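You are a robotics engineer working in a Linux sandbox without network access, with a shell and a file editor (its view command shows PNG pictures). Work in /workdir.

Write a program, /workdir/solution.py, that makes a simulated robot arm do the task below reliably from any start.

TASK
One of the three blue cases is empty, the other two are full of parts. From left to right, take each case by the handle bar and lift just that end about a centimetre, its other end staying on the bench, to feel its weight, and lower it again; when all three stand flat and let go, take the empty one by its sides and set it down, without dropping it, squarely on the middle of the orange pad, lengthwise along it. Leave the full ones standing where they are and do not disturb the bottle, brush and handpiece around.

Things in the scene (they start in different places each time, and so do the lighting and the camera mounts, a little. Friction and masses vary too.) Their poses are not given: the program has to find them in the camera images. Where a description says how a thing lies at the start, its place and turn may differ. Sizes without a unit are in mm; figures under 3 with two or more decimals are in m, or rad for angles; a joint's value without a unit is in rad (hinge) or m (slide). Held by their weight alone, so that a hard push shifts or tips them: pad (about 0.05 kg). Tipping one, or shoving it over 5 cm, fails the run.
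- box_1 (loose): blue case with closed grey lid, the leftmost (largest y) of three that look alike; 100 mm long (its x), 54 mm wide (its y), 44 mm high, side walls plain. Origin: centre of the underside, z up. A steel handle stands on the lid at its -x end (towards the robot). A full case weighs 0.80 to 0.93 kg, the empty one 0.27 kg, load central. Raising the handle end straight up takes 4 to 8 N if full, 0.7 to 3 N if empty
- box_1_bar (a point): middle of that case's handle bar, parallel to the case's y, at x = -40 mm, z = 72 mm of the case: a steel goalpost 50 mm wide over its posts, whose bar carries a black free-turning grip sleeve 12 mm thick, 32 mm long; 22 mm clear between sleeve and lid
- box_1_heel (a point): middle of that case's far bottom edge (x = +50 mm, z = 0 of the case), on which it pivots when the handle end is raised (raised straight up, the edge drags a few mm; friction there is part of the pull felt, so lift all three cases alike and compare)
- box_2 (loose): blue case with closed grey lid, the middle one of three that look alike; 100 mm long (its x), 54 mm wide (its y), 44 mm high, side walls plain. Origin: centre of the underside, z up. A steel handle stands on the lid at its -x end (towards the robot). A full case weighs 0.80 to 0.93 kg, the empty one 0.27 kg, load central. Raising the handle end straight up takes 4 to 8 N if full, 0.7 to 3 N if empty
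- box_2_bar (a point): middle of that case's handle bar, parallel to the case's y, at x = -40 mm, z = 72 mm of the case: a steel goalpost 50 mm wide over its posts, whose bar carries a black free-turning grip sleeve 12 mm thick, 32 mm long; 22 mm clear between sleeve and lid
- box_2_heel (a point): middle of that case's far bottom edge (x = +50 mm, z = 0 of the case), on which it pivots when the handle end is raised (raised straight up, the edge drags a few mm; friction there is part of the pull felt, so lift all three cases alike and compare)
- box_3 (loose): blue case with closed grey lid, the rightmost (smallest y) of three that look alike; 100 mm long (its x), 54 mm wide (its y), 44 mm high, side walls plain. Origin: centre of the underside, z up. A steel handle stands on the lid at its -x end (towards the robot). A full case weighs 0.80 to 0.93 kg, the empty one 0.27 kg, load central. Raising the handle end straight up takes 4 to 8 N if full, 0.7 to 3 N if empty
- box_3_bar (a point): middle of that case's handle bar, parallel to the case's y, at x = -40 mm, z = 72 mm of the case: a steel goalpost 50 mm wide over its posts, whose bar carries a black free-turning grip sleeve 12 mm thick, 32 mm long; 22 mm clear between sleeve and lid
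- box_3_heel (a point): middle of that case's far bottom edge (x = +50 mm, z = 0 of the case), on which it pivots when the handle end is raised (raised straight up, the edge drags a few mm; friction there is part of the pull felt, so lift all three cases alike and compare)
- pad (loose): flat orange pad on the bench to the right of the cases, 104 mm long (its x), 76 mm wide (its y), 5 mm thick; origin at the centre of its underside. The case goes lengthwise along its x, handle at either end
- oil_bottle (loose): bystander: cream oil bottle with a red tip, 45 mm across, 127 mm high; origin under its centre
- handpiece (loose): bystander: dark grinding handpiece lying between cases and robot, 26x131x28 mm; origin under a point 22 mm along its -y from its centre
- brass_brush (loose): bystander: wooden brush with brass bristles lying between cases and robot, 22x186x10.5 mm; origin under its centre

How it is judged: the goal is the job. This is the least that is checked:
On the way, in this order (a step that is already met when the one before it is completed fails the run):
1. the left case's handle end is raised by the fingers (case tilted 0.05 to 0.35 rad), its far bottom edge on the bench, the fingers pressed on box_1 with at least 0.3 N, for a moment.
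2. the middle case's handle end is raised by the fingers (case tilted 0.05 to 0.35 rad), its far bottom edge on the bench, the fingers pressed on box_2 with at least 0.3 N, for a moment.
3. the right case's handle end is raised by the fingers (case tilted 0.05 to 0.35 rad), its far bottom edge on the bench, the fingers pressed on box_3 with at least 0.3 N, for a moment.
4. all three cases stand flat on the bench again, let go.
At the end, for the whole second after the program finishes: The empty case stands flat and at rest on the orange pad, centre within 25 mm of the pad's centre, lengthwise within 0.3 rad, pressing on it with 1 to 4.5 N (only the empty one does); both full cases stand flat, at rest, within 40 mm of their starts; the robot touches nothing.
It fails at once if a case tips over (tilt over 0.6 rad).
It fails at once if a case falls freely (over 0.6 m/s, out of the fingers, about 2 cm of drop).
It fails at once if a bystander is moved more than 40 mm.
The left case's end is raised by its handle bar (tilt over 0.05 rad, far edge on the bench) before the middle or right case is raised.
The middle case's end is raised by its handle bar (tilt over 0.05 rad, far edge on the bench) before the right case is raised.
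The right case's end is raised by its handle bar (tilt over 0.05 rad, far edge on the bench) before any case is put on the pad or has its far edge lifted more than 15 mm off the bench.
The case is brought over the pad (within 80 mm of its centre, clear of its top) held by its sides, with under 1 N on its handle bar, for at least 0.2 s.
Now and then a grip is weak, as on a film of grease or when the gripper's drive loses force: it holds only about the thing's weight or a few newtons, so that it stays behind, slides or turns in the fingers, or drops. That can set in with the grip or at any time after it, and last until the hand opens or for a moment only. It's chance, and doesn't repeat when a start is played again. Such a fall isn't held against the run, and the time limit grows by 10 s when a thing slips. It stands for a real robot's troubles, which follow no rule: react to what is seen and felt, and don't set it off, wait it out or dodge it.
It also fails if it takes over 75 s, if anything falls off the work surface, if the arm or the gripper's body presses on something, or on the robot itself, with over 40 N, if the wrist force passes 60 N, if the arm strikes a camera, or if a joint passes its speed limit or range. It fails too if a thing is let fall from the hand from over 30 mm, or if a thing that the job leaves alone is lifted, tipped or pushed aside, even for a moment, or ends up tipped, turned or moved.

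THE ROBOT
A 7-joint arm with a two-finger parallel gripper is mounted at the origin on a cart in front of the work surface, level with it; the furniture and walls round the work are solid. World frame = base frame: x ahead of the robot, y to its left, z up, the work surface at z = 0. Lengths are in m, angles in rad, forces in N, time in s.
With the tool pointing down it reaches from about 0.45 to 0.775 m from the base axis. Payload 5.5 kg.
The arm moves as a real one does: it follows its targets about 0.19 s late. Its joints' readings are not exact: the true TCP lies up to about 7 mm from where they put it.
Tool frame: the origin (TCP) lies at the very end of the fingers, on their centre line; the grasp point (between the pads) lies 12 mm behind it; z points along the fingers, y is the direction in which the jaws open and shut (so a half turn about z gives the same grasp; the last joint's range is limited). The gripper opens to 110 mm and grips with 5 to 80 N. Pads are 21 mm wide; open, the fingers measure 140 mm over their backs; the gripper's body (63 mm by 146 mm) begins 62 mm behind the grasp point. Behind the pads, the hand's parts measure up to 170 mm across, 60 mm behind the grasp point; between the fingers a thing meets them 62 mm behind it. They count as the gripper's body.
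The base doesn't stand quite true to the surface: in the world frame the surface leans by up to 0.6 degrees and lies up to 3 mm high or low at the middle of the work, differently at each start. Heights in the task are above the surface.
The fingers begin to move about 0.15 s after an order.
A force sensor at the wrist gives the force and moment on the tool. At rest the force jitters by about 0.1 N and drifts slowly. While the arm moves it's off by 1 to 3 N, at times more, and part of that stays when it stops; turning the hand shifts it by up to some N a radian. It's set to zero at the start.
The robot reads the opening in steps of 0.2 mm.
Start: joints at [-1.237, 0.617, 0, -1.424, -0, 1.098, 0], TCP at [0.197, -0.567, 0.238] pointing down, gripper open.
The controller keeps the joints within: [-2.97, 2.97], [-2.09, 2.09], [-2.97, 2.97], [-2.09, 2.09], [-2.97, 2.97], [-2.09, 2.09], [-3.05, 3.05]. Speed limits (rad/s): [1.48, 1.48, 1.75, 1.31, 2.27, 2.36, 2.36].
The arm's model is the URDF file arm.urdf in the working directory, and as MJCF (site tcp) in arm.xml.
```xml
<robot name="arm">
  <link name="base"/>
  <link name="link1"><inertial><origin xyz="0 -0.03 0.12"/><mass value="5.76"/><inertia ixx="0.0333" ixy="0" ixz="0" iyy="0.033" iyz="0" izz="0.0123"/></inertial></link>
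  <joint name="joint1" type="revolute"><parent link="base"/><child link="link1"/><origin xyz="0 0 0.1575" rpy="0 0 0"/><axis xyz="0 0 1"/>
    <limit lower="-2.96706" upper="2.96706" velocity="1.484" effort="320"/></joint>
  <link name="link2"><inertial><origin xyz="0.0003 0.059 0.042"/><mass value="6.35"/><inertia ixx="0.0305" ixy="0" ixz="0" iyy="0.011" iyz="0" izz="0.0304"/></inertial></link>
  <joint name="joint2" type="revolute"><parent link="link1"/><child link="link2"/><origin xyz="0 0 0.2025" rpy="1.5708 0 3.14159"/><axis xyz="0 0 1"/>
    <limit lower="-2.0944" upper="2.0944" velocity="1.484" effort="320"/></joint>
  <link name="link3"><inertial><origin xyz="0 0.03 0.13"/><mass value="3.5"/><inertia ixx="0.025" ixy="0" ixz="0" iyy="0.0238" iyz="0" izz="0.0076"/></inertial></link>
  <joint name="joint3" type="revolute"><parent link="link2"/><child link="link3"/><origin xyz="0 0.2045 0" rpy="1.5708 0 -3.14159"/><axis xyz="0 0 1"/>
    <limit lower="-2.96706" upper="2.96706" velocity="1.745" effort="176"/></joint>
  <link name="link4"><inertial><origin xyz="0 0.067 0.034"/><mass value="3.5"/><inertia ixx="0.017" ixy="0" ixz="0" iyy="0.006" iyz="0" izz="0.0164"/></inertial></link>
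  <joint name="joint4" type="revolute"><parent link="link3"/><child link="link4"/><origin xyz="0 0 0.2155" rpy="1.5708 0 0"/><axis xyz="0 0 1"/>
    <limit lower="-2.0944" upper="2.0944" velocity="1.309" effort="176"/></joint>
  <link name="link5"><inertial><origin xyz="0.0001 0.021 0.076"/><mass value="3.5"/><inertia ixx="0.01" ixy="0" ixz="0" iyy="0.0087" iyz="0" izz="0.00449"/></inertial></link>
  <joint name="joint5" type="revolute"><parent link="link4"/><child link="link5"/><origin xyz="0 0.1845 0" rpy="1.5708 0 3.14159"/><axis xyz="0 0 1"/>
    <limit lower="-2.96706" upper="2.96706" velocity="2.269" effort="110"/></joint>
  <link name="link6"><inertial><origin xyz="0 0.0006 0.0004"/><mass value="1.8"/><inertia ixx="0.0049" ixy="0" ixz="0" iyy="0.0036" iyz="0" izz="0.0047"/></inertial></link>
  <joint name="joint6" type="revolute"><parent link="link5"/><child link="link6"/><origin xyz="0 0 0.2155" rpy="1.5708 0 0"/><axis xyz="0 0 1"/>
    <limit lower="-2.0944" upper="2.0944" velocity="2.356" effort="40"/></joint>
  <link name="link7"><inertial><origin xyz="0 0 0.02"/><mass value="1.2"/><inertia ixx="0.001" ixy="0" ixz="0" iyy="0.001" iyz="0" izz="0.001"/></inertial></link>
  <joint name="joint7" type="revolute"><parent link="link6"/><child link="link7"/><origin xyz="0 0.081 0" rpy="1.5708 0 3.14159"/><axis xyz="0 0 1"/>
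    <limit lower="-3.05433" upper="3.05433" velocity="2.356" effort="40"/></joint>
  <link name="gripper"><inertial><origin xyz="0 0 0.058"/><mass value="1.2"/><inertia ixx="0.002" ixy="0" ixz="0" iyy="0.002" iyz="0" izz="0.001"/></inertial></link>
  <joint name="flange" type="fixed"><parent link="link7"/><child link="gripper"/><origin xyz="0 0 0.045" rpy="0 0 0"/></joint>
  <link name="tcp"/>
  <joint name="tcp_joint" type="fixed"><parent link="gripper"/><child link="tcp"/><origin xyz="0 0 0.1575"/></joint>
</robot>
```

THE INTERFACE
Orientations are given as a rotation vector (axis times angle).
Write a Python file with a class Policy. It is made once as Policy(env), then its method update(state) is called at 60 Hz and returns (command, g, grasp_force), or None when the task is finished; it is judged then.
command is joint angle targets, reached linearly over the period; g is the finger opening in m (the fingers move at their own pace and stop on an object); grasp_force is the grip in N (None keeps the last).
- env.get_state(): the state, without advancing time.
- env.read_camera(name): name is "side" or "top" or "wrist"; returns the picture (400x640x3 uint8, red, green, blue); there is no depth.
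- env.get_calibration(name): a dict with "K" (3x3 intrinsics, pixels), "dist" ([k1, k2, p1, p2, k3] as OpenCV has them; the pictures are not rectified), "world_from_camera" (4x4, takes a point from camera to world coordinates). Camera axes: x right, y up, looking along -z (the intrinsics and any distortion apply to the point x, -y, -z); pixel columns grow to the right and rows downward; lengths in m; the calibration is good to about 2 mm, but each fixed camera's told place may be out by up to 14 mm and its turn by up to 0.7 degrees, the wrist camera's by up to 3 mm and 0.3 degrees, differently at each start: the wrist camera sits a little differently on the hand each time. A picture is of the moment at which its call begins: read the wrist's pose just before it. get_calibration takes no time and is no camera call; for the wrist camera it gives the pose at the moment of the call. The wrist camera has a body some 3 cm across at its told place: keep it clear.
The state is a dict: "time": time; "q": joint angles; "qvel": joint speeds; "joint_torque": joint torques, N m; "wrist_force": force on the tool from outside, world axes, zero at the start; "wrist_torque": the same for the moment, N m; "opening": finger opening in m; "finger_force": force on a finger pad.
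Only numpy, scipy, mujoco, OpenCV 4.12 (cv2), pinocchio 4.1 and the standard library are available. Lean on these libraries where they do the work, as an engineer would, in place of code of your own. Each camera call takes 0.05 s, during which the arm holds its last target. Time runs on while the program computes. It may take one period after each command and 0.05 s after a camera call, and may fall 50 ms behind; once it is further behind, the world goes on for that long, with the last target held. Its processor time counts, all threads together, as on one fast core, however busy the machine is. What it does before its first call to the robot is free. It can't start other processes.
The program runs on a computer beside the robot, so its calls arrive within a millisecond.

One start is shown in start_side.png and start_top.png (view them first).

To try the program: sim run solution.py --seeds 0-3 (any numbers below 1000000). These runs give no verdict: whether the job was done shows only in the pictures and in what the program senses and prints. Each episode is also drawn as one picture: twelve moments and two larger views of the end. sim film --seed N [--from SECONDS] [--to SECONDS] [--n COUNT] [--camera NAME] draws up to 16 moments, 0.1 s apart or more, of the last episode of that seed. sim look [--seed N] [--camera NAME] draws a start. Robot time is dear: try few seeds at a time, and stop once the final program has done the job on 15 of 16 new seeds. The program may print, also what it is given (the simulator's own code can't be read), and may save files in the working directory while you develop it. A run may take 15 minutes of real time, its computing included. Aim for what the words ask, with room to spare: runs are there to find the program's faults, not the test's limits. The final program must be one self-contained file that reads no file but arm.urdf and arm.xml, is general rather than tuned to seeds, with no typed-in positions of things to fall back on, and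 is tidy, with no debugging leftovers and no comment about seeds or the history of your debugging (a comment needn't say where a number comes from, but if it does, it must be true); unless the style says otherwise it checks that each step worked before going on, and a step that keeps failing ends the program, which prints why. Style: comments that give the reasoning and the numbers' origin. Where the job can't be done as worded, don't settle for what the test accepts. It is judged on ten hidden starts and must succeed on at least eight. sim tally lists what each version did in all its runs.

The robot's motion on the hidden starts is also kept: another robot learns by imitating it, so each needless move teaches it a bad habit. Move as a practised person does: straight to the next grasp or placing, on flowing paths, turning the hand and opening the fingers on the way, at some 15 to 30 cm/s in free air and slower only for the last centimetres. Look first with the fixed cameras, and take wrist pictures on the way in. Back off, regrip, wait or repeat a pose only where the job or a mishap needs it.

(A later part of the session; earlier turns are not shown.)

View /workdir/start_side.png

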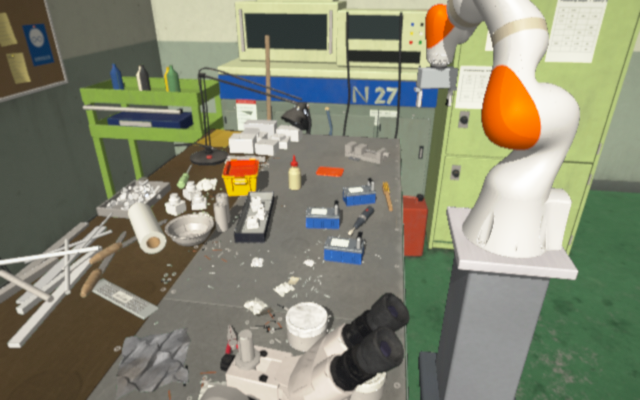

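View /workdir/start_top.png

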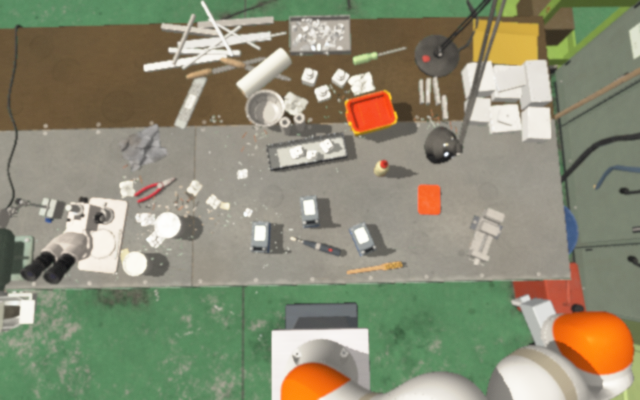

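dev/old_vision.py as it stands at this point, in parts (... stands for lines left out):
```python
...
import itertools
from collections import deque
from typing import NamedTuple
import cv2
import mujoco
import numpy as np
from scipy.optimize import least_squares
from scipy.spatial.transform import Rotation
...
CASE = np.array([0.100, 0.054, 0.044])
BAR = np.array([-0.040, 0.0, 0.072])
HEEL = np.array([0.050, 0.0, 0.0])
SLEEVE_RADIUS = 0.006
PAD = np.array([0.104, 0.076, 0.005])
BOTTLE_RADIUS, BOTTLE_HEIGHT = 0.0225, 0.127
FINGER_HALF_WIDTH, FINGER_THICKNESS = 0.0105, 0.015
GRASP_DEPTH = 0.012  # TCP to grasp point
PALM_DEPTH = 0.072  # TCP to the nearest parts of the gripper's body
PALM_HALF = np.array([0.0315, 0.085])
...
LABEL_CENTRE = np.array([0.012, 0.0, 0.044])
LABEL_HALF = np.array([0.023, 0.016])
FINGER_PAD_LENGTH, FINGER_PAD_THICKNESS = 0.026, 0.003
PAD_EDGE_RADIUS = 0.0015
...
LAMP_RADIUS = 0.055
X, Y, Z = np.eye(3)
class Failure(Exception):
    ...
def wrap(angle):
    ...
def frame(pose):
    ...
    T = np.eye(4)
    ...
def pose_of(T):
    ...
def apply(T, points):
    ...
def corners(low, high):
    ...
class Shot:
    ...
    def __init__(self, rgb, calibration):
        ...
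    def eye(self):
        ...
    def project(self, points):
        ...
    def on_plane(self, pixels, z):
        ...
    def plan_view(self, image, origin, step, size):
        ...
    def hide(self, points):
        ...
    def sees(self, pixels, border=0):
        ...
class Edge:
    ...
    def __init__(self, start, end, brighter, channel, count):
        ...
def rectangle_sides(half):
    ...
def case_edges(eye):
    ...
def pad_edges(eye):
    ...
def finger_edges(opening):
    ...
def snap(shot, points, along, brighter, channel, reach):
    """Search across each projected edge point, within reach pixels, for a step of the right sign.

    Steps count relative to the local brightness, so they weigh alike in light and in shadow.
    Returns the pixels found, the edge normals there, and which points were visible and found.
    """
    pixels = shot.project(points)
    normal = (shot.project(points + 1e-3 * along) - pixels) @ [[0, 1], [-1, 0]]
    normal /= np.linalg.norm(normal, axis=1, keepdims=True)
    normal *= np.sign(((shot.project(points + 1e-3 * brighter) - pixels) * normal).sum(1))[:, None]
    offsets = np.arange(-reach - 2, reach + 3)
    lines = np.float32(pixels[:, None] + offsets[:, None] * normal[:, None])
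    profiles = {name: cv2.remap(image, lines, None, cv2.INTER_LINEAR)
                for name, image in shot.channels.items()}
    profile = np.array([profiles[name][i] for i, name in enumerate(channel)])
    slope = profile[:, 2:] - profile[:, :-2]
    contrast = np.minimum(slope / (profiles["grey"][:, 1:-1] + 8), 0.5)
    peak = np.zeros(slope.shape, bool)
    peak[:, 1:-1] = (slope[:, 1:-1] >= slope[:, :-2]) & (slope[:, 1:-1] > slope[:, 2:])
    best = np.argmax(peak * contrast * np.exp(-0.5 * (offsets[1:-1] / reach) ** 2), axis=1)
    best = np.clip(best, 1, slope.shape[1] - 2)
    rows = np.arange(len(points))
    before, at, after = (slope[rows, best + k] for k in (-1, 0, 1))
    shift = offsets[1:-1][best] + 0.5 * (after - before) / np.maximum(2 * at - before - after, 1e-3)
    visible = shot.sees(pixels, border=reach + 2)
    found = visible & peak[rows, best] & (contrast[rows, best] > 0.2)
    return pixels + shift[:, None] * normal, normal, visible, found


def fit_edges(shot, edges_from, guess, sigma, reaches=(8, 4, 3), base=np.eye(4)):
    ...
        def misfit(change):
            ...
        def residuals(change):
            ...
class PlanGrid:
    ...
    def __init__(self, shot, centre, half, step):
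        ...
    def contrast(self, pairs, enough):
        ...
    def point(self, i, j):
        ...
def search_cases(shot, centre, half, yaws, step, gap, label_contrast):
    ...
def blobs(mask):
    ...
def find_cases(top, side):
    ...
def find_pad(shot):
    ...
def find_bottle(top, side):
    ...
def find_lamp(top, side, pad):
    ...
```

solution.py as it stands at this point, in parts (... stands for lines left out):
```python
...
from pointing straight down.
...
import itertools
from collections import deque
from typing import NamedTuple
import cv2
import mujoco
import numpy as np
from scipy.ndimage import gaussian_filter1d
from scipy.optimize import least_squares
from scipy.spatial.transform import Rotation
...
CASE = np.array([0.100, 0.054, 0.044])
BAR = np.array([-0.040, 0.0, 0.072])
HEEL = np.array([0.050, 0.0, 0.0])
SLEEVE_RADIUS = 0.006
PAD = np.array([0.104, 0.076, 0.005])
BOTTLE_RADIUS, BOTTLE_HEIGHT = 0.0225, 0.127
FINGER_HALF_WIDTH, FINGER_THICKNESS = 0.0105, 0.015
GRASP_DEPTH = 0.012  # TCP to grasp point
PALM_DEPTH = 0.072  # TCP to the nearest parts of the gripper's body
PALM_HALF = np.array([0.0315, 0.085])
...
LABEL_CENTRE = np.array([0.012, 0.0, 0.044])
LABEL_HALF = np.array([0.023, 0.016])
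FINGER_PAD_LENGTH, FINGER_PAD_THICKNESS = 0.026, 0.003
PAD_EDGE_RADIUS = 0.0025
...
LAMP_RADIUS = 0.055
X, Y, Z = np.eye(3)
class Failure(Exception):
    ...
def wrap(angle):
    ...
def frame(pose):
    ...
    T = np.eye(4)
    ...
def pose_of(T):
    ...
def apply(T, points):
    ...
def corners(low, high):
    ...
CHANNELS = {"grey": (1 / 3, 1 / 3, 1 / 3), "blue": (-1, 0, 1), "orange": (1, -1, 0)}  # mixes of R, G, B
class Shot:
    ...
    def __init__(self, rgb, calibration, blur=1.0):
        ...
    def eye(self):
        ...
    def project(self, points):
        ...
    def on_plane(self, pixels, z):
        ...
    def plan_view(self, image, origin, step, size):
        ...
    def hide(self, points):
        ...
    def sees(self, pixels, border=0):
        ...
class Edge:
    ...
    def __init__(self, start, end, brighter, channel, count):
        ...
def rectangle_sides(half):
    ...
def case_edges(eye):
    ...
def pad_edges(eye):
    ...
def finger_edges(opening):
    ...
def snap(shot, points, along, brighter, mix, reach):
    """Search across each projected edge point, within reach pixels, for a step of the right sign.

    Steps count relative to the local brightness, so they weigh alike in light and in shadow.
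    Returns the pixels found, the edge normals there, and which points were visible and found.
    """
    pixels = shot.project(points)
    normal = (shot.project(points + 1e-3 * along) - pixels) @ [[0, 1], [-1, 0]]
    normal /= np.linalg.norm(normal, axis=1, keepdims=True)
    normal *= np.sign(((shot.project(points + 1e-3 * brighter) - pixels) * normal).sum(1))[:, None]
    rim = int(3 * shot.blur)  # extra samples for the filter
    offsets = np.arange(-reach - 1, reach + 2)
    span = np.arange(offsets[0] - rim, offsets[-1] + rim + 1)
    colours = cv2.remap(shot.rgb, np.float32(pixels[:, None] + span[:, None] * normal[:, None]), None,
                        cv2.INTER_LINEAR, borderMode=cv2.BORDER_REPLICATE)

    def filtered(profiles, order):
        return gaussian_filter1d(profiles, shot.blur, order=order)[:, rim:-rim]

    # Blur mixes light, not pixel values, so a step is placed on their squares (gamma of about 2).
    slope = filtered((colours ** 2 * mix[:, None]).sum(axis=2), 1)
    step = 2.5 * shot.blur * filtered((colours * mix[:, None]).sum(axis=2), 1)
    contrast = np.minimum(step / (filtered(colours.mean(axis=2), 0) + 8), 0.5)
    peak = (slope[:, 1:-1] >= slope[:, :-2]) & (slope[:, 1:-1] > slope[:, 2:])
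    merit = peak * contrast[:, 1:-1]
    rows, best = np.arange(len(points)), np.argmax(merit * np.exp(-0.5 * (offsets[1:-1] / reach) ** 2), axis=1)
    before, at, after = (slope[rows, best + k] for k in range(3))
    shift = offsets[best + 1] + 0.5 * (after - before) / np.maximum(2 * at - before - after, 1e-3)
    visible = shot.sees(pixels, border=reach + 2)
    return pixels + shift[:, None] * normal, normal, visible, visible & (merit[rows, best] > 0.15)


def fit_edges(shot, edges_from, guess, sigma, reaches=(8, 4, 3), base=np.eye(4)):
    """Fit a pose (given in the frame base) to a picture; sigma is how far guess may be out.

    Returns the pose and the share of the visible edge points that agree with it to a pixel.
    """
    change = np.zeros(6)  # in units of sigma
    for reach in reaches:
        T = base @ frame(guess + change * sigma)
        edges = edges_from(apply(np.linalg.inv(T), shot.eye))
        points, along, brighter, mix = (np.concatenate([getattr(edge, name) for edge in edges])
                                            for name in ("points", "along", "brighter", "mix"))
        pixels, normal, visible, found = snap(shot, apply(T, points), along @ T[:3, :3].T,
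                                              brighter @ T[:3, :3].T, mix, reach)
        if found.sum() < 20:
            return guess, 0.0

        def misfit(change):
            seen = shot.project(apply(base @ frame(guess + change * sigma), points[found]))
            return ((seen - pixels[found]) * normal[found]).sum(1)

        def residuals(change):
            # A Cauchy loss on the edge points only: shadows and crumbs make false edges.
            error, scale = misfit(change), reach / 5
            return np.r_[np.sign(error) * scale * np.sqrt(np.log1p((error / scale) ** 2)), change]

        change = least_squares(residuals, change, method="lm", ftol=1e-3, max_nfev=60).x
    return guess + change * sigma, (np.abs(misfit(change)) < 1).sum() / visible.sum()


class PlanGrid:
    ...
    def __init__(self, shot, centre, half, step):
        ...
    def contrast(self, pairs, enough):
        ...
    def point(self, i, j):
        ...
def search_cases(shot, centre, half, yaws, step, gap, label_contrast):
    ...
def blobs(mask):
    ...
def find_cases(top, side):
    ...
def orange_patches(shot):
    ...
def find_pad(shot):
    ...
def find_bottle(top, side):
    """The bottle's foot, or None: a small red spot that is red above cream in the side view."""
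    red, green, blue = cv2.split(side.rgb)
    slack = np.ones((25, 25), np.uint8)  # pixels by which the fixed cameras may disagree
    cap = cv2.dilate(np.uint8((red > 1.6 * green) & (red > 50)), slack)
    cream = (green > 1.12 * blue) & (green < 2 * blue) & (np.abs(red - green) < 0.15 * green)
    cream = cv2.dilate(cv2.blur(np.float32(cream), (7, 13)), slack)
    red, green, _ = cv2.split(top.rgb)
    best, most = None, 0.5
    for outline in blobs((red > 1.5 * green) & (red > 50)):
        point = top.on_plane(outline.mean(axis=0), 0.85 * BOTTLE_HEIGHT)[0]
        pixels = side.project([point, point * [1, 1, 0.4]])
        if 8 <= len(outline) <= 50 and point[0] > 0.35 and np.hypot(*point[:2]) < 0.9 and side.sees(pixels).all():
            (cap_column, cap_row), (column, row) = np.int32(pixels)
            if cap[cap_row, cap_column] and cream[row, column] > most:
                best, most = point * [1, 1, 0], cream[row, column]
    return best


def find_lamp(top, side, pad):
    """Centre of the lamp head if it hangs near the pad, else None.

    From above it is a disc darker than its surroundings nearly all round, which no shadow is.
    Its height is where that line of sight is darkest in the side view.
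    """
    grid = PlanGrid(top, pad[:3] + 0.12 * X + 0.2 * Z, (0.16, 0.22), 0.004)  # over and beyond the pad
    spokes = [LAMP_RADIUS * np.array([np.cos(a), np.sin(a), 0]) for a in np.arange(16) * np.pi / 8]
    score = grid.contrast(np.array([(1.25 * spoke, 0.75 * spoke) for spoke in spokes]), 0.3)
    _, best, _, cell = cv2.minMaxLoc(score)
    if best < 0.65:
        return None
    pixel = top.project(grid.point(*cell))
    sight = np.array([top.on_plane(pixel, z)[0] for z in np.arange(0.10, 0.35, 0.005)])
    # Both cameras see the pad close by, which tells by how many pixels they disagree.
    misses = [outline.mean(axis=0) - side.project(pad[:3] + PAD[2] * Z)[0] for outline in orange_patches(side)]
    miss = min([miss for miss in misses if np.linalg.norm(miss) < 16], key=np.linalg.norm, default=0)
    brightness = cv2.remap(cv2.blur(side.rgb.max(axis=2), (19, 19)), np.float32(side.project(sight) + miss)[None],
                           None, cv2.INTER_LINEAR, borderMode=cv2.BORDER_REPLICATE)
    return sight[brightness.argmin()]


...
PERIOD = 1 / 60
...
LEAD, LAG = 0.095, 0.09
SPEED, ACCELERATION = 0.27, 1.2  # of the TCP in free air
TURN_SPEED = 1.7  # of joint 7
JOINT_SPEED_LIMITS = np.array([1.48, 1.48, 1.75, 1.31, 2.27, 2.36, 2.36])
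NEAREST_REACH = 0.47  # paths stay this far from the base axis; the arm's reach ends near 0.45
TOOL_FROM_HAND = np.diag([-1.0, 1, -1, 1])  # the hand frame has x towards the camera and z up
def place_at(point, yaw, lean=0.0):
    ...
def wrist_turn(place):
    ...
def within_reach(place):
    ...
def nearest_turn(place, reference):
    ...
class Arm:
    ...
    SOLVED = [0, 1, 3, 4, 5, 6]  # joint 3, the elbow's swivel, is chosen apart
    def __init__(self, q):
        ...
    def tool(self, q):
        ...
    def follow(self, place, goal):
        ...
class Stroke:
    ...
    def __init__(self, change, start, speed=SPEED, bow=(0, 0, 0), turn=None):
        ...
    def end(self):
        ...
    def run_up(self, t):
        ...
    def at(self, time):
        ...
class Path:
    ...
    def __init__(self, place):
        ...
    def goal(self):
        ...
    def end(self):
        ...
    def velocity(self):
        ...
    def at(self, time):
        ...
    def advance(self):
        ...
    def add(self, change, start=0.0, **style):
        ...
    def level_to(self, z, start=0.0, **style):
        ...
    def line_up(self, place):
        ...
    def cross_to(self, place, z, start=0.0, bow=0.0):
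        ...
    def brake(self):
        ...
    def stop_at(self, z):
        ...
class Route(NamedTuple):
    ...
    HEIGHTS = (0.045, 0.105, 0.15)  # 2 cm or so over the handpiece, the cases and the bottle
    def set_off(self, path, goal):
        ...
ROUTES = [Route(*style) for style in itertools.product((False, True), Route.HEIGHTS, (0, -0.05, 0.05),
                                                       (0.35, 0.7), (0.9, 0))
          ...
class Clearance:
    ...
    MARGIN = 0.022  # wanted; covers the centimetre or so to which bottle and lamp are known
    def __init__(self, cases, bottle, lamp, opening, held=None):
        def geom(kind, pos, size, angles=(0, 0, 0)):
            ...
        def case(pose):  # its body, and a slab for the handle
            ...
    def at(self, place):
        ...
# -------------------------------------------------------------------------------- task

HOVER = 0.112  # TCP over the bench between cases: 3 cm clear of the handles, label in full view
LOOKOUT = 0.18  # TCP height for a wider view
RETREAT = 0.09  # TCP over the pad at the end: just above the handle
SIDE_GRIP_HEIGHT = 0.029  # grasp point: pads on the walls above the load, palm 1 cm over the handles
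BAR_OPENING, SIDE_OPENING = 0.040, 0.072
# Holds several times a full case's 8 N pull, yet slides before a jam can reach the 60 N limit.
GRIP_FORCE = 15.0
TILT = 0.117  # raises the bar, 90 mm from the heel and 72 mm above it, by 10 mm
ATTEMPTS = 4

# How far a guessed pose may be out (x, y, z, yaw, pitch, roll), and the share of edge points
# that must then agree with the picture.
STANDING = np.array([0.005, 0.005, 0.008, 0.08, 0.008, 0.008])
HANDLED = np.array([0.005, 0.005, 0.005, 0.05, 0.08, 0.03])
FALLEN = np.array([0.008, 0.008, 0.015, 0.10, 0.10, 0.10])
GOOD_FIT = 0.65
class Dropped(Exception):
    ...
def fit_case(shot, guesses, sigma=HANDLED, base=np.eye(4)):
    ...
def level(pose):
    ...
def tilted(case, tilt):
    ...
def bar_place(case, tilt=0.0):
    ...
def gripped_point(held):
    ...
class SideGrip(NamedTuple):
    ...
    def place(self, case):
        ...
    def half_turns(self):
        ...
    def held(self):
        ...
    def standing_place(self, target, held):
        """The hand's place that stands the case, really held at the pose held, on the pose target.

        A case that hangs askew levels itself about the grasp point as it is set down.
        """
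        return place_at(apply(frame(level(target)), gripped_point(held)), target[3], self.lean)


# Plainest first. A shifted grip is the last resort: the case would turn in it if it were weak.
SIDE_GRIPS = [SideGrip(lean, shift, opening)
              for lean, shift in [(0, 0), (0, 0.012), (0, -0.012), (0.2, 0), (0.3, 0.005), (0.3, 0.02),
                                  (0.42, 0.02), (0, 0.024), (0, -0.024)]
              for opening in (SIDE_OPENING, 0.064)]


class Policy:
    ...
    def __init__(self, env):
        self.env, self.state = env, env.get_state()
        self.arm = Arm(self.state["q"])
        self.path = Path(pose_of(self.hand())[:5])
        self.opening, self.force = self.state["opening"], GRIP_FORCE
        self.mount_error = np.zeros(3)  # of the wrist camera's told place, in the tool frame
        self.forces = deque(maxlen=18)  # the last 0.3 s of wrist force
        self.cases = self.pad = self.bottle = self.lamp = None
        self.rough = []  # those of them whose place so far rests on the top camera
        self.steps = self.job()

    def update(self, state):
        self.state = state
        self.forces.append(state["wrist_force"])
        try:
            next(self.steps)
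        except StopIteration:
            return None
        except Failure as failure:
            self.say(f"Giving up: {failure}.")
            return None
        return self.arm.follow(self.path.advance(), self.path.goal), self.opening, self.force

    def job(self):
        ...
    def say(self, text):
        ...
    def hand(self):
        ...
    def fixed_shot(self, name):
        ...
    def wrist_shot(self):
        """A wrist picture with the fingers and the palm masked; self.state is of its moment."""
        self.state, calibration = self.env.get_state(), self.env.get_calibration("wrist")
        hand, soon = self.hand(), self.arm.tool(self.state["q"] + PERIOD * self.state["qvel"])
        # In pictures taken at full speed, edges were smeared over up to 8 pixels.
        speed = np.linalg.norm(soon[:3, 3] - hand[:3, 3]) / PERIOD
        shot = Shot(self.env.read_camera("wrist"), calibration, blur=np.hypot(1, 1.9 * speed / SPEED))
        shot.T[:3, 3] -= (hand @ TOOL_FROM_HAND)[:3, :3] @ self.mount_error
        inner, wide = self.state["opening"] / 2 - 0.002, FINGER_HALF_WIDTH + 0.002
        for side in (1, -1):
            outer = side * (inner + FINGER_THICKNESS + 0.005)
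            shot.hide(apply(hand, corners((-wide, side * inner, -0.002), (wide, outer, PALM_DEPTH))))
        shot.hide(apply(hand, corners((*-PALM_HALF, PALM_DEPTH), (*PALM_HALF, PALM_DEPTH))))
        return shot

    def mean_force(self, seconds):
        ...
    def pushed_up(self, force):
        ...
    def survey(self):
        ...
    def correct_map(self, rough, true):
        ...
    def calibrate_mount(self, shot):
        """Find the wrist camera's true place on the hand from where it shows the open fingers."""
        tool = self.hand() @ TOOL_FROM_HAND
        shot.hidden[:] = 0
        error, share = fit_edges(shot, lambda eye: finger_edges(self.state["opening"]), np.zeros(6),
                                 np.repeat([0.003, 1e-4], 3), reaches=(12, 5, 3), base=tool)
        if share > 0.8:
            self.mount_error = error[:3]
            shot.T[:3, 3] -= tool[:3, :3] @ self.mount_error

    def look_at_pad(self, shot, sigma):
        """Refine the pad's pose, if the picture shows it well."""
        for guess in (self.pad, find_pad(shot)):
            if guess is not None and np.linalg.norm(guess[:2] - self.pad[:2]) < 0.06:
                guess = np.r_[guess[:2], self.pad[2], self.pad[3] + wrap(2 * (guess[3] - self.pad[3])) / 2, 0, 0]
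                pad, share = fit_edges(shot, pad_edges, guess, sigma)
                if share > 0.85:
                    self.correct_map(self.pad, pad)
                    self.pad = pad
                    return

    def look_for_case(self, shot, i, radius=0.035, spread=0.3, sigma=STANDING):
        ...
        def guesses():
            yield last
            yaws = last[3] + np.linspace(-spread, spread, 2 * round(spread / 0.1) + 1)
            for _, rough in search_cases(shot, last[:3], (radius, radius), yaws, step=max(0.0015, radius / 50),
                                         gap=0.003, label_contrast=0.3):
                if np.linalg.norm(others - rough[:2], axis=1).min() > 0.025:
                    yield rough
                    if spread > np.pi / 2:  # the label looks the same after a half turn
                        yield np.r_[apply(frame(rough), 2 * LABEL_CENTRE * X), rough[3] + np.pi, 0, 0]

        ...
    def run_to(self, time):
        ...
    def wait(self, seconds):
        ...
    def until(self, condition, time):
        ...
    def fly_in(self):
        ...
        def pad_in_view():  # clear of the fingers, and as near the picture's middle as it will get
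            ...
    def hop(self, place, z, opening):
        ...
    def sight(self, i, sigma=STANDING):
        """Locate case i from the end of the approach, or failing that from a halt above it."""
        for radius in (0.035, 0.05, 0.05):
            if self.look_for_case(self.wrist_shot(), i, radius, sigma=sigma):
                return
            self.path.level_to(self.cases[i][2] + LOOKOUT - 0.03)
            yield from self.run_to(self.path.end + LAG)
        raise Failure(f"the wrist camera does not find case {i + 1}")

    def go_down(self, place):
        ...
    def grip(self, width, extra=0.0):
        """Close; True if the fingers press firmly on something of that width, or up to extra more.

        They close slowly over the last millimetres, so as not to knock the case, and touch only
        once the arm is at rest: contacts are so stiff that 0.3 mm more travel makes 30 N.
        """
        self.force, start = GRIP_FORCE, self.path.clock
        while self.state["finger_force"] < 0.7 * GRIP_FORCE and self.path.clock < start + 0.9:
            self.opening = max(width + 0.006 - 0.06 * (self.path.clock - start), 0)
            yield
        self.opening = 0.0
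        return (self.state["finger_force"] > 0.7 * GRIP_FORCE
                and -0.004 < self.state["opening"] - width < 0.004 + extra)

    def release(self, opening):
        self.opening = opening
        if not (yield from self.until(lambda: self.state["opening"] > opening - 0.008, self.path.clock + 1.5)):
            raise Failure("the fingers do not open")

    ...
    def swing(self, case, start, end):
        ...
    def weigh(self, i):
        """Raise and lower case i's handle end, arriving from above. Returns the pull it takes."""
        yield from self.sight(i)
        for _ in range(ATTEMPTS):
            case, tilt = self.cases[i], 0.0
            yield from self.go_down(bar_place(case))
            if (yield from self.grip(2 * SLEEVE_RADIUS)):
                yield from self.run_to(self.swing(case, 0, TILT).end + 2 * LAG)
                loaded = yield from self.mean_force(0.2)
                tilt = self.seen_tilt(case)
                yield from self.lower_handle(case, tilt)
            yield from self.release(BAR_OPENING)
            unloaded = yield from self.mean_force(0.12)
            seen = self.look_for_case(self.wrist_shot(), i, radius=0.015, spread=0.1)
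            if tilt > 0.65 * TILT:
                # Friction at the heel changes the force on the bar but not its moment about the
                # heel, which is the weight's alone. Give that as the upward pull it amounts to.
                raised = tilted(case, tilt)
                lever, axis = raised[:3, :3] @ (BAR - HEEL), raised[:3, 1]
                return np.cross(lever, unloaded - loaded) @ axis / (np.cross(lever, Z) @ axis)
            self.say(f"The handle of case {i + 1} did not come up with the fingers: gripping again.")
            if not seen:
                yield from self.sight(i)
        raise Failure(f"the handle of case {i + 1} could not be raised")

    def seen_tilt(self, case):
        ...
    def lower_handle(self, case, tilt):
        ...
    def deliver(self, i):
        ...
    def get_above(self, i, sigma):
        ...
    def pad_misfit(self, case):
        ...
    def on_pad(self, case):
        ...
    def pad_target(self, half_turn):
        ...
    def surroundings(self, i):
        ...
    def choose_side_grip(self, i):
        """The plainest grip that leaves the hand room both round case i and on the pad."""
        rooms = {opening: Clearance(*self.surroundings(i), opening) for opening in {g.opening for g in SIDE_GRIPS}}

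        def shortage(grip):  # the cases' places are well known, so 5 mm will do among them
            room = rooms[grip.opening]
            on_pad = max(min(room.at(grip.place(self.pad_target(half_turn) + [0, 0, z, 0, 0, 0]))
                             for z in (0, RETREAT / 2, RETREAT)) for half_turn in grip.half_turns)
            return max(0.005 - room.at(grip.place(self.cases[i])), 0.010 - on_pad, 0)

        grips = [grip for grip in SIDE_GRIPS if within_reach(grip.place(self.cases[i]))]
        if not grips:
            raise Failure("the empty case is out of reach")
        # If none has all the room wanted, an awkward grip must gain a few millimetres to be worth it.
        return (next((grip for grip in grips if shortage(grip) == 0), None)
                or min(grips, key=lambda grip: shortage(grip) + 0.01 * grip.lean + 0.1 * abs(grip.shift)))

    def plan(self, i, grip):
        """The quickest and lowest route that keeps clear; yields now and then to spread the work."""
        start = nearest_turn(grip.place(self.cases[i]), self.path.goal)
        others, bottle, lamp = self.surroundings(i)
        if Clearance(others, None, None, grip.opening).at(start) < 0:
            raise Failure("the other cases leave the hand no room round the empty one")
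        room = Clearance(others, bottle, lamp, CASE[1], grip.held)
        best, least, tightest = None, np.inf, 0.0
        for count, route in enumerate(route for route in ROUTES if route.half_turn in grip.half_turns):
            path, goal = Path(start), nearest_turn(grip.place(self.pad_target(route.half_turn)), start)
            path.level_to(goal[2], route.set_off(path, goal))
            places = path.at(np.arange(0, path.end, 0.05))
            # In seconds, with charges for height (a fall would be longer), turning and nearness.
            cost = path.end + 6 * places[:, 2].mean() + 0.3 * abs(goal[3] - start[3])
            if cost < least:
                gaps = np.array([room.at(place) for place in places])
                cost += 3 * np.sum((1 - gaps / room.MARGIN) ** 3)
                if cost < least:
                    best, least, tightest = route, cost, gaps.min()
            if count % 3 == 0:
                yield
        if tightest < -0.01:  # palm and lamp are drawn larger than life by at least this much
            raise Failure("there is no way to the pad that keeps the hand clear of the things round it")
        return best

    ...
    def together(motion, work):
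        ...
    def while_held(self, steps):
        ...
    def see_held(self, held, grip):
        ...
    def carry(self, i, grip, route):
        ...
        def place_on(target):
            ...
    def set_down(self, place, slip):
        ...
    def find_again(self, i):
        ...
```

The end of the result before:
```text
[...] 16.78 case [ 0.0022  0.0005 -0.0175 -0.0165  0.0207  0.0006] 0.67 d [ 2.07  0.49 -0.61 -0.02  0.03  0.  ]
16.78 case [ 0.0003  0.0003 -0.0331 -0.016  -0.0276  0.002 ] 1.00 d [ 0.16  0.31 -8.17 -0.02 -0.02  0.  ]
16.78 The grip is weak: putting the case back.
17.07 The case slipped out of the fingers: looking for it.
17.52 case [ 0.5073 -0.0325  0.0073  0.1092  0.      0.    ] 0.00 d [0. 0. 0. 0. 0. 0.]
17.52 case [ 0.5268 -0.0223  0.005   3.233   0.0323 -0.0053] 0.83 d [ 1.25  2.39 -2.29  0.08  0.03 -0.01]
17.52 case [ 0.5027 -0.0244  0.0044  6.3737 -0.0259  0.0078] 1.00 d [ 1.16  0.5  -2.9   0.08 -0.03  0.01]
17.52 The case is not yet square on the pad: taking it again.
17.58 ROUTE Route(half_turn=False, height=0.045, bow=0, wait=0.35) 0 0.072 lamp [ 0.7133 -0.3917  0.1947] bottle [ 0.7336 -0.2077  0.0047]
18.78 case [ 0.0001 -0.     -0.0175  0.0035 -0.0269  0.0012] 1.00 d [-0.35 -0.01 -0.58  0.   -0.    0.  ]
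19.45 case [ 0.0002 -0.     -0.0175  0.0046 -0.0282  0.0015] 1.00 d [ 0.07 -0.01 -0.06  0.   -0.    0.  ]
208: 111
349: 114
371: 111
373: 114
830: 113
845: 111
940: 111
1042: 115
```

```bash
cd /workdir && cp solution.py dev/before_tidy.py && cat > dev/tidy.py <<'EOF'
s = open('solution.py').read()
def sub(a, b):
    global s
    assert s.count(a) == 1, (s.count(a), a)
    s = s.replace(a, b)
sub("""    rows, best = np.arange(len(points)), np.argmax(merit * np.exp(-0.5 * (offsets[1:-1] / reach) ** 2), axis=1)
""", """    rows = np.arange(len(points))
    best = np.argmax(merit * np.exp(-0.5 * (offsets[1:-1] / reach) ** 2), axis=1)  # the nearer the likelier
""")
sub("""                                            for name in ("points",""", """                                        for name in ("points",""")
sub("""        if 8 <= len(outline) <= 50 and point[0] > 0.35 and np.hypot(*point[:2]) < 0.9 and side.sees(pixels).all():
""", """        on_bench = point[0] > 0.35 and np.hypot(*point[:2]) < 0.9
        if 8 <= len(outline) <= 50 and on_bench and side.sees(pixels).all():
""")
sub("""    misses = [outline.mean(axis=0) - side.project(pad[:3] + PAD[2] * Z)[0] for outline in orange_patches(side)]
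""", """    expected = side.project(pad[:3] + PAD[2] * Z)[0]
    misses = [outline.mean(axis=0) - expected for outline in orange_patches(side)]
""")
sub("""    brightness = cv2.remap(cv2.blur(side.rgb.max(axis=2), (19, 19)), np.float32(side.project(sight) + miss)[None],
                           None, cv2.INTER_LINEAR, borderMode=cv2.BORDER_REPLICATE)
""", """    pixels = np.float32(side.project(sight) + miss)
    brightness = cv2.remap(cv2.blur(side.rgb.max(axis=2), (19, 19)), pixels[None], None, cv2.INTER_LINEAR,
                           borderMode=cv2.BORDER_REPLICATE)
""")
sub("""                guess = np.r_[guess[:2], self.pad[2], self.pad[3] + wrap(2 * (guess[3] - self.pad[3])) / 2, 0, 0]
                pad, share = fit_edges(shot, pad_edges, guess, sigma)
""", """                yaw = self.pad[3] + wrap(2 * (guess[3] - self.pad[3])) / 2  # its two ends are alike
                pad, share = fit_edges(shot, pad_edges, np.r_[guess[:2], self.pad[2], yaw, 0, 0], sigma)
""")
sub("""            for _, rough in search_cases(shot, last[:3], (radius, radius), yaws, step=max(0.0015, radius / 50),
                                         gap=0.003, label_contrast=0.3):
""", """            for _, rough in search_cases(shot, last[:3], (radius, radius), yaws,
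                                         step=max(0.0015, radius / 50), gap=0.003, label_contrast=0.3):
""")
sub("""        if not (yield from self.until(lambda: self.state["opening"] > opening - 0.008, self.path.clock + 1.5)):
""", """        deadline = self.path.clock + 1.5
        if not (yield from self.until(lambda: self.state["opening"] > opening - 0.008, deadline)):
""")
sub("""        rooms = {opening: Clearance(*self.surroundings(i), opening) for opening in {g.opening for g in SIDE_GRIPS}}
""", """        rooms = {opening: Clearance(*self.surroundings(i), opening)
                 for opening in {grip.opening for grip in SIDE_GRIPS}}
""")
sub("""        self.opening, self.force = self.state["opening"], GRIP_FORCE
""", """        self.opening = self.state["opening"]
""")
sub("self.path.goal), self.opening, self.force\n", "self.path.goal), self.opening, GRIP_FORCE\n")
sub("        self.force, start = GRIP_FORCE, self.path.clock\n", "        start = self.path.clock\n")
sub("""# Holds several times a full case's 8 N pull, yet slides before a jam can reach the 60 N limit.
""", """# On two pads this holds a full case's 8 N pull with a friction coefficient as low as 0.3, and it
# is gentle on a case that does not lie quite midway between the fingers.
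""")
sub("""# Plainest first. A shifted grip is the last resort: the case would turn in it if it were weak.
""", """# Plainest first. Large shifts come late, as the case's weight then tends to turn it in the grip.
""")
sub("""        if tightest < -0.01:  # palm and lamp are drawn larger than life by at least this much
""", """        if tightest < -0.01:  # palm and lamp are modelled generously, so a slight overlap may pass
""")
sub("""        # In pictures taken at full speed, edges were smeared over up to 8 pixels.
""", """        # Motion smears edges, over up to 8 pixels at full speed: seek them at a coarser scale.
""")
sub("""        self.rough = []  # those of them whose place so far rests on the top camera
""", """        self.rough = []  # the things whose places so far come from the fixed cameras alone
""")
sub("""        shot.hidden[:] = 0
""", """        shot.hidden[:] = 0  # here the fingers are what is to be seen
""")
sub("""            seen = self.look_for_case(self.wrist_shot(), i, radius=0.015, spread=0.1)
            if tilt""", """            yield from self.sight(i)
            if abs(self.cases[i][4] - case[4]) > TILT / 2:
                raise Failure(f"case {i + 1} does not stand flat again")
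            if tilt""")
sub("""            if not seen:
                yield from self.sight(i)
""", "")
sub('''"""Locate case i from the end of the approach, or failing that from a halt above it."""''',
    '''"""Locate case i from where the hand is now, or failing that from a halt above it."""''')
open('solution.py', 'w').write(s)
EOF
python3 dev/tidy.py && awk 'length>110 {print FNR": "length}' solution.py; python3 -m pyflakes solution.py 2>&1 | head; python3 -c "import ast;ast.parse(open('solution.py').read())"; grep -n "radius=0.015\|look_for_case" solution.py; sim run solution.py --seeds 300-303
```

```text
842:    def look_for_case(self, shot, i, radius=0.035, spread=0.3, sigma=STANDING):
912:            if self.look_for_case(self.wrist_shot(), i, radius, sigma=sigma):
1180:            if self.look_for_case(self.wrist_shot(), i, radius=0.13, spread=np.pi, sigma=FALLEN):
seed 300: ran (22.34 s, 0.11 s of it while the program computed)
  peaks (forces smoothed over 0.04 s; joint_speed as a share of its limit): {'wrist_N': 5.72, 'joint_speed': 0.74}
  printed:
    14.0 s: Pulls [5.2 1.3 5. ] N: case 2 is the empty one.
    20.3 s: The case stands on the pad, 0.4 mm and 0.02 rad from true.
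seed 301: ran (20.35 s, 0.12 s of it while the program computed)
  peaks (forces smoothed over 0.04 s; joint_speed as a share of its limit): {'wrist_N': 10.22, 'joint_speed': 0.72}
  printed:
    13.4 s: Pulls [4.7 5.6 1.7] N: case 3 is the empty one.
    18.3 s: The case stands on the pad, 0.4 mm and 0.00 rad from true.
seed 302: ran (22.16 s, 0.11 s of it while the program computed)
  peaks (forces smoothed over 0.04 s; joint_speed as a share of its limit): {'wrist_N': 11.32, 'joint_speed': 0.62}
  printed:
    13.7 s: Pulls [1.8 5.1 5.2] N: case 1 is the empty one.
    20.1 s: The case stands on the pad, 0.8 mm and 0.02 rad from true.
seed 303: ran (24.83 s, 0.1 s of it while the program computed)
  peaks (forces smoothed over 0.04 s; joint_speed as a share of its limit): {'wrist_N': 12.73, 'joint_speed': 0.67}
  printed:
    13.0 s: Pulls [2.1 5.1 4.8] N: case 1 is the empty one.
    15.4 s: The grip is weak: putting the case back.
    18.2 s: Taking the case again.
    22.8 s: The case stands on the pad, 1.0 mm and 0.02 rad from true.
seed 300 drawn, picture: /workdir/pics/film_28_300.png
seed 301 drawn, picture: /workdir/pics/film_28_301.png
seed 302 drawn, picture: /workdir/pics/film_28_302.png
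seed 303 drawn, picture: /workdir/pics/film_28_303.png
4 run
```

View /workdir/pics/film_28_300.png

View /workdir/pics/film_28_303.png

View /workdir/pics/film_28_301.png

View /workdir/pics/film_28_302.png

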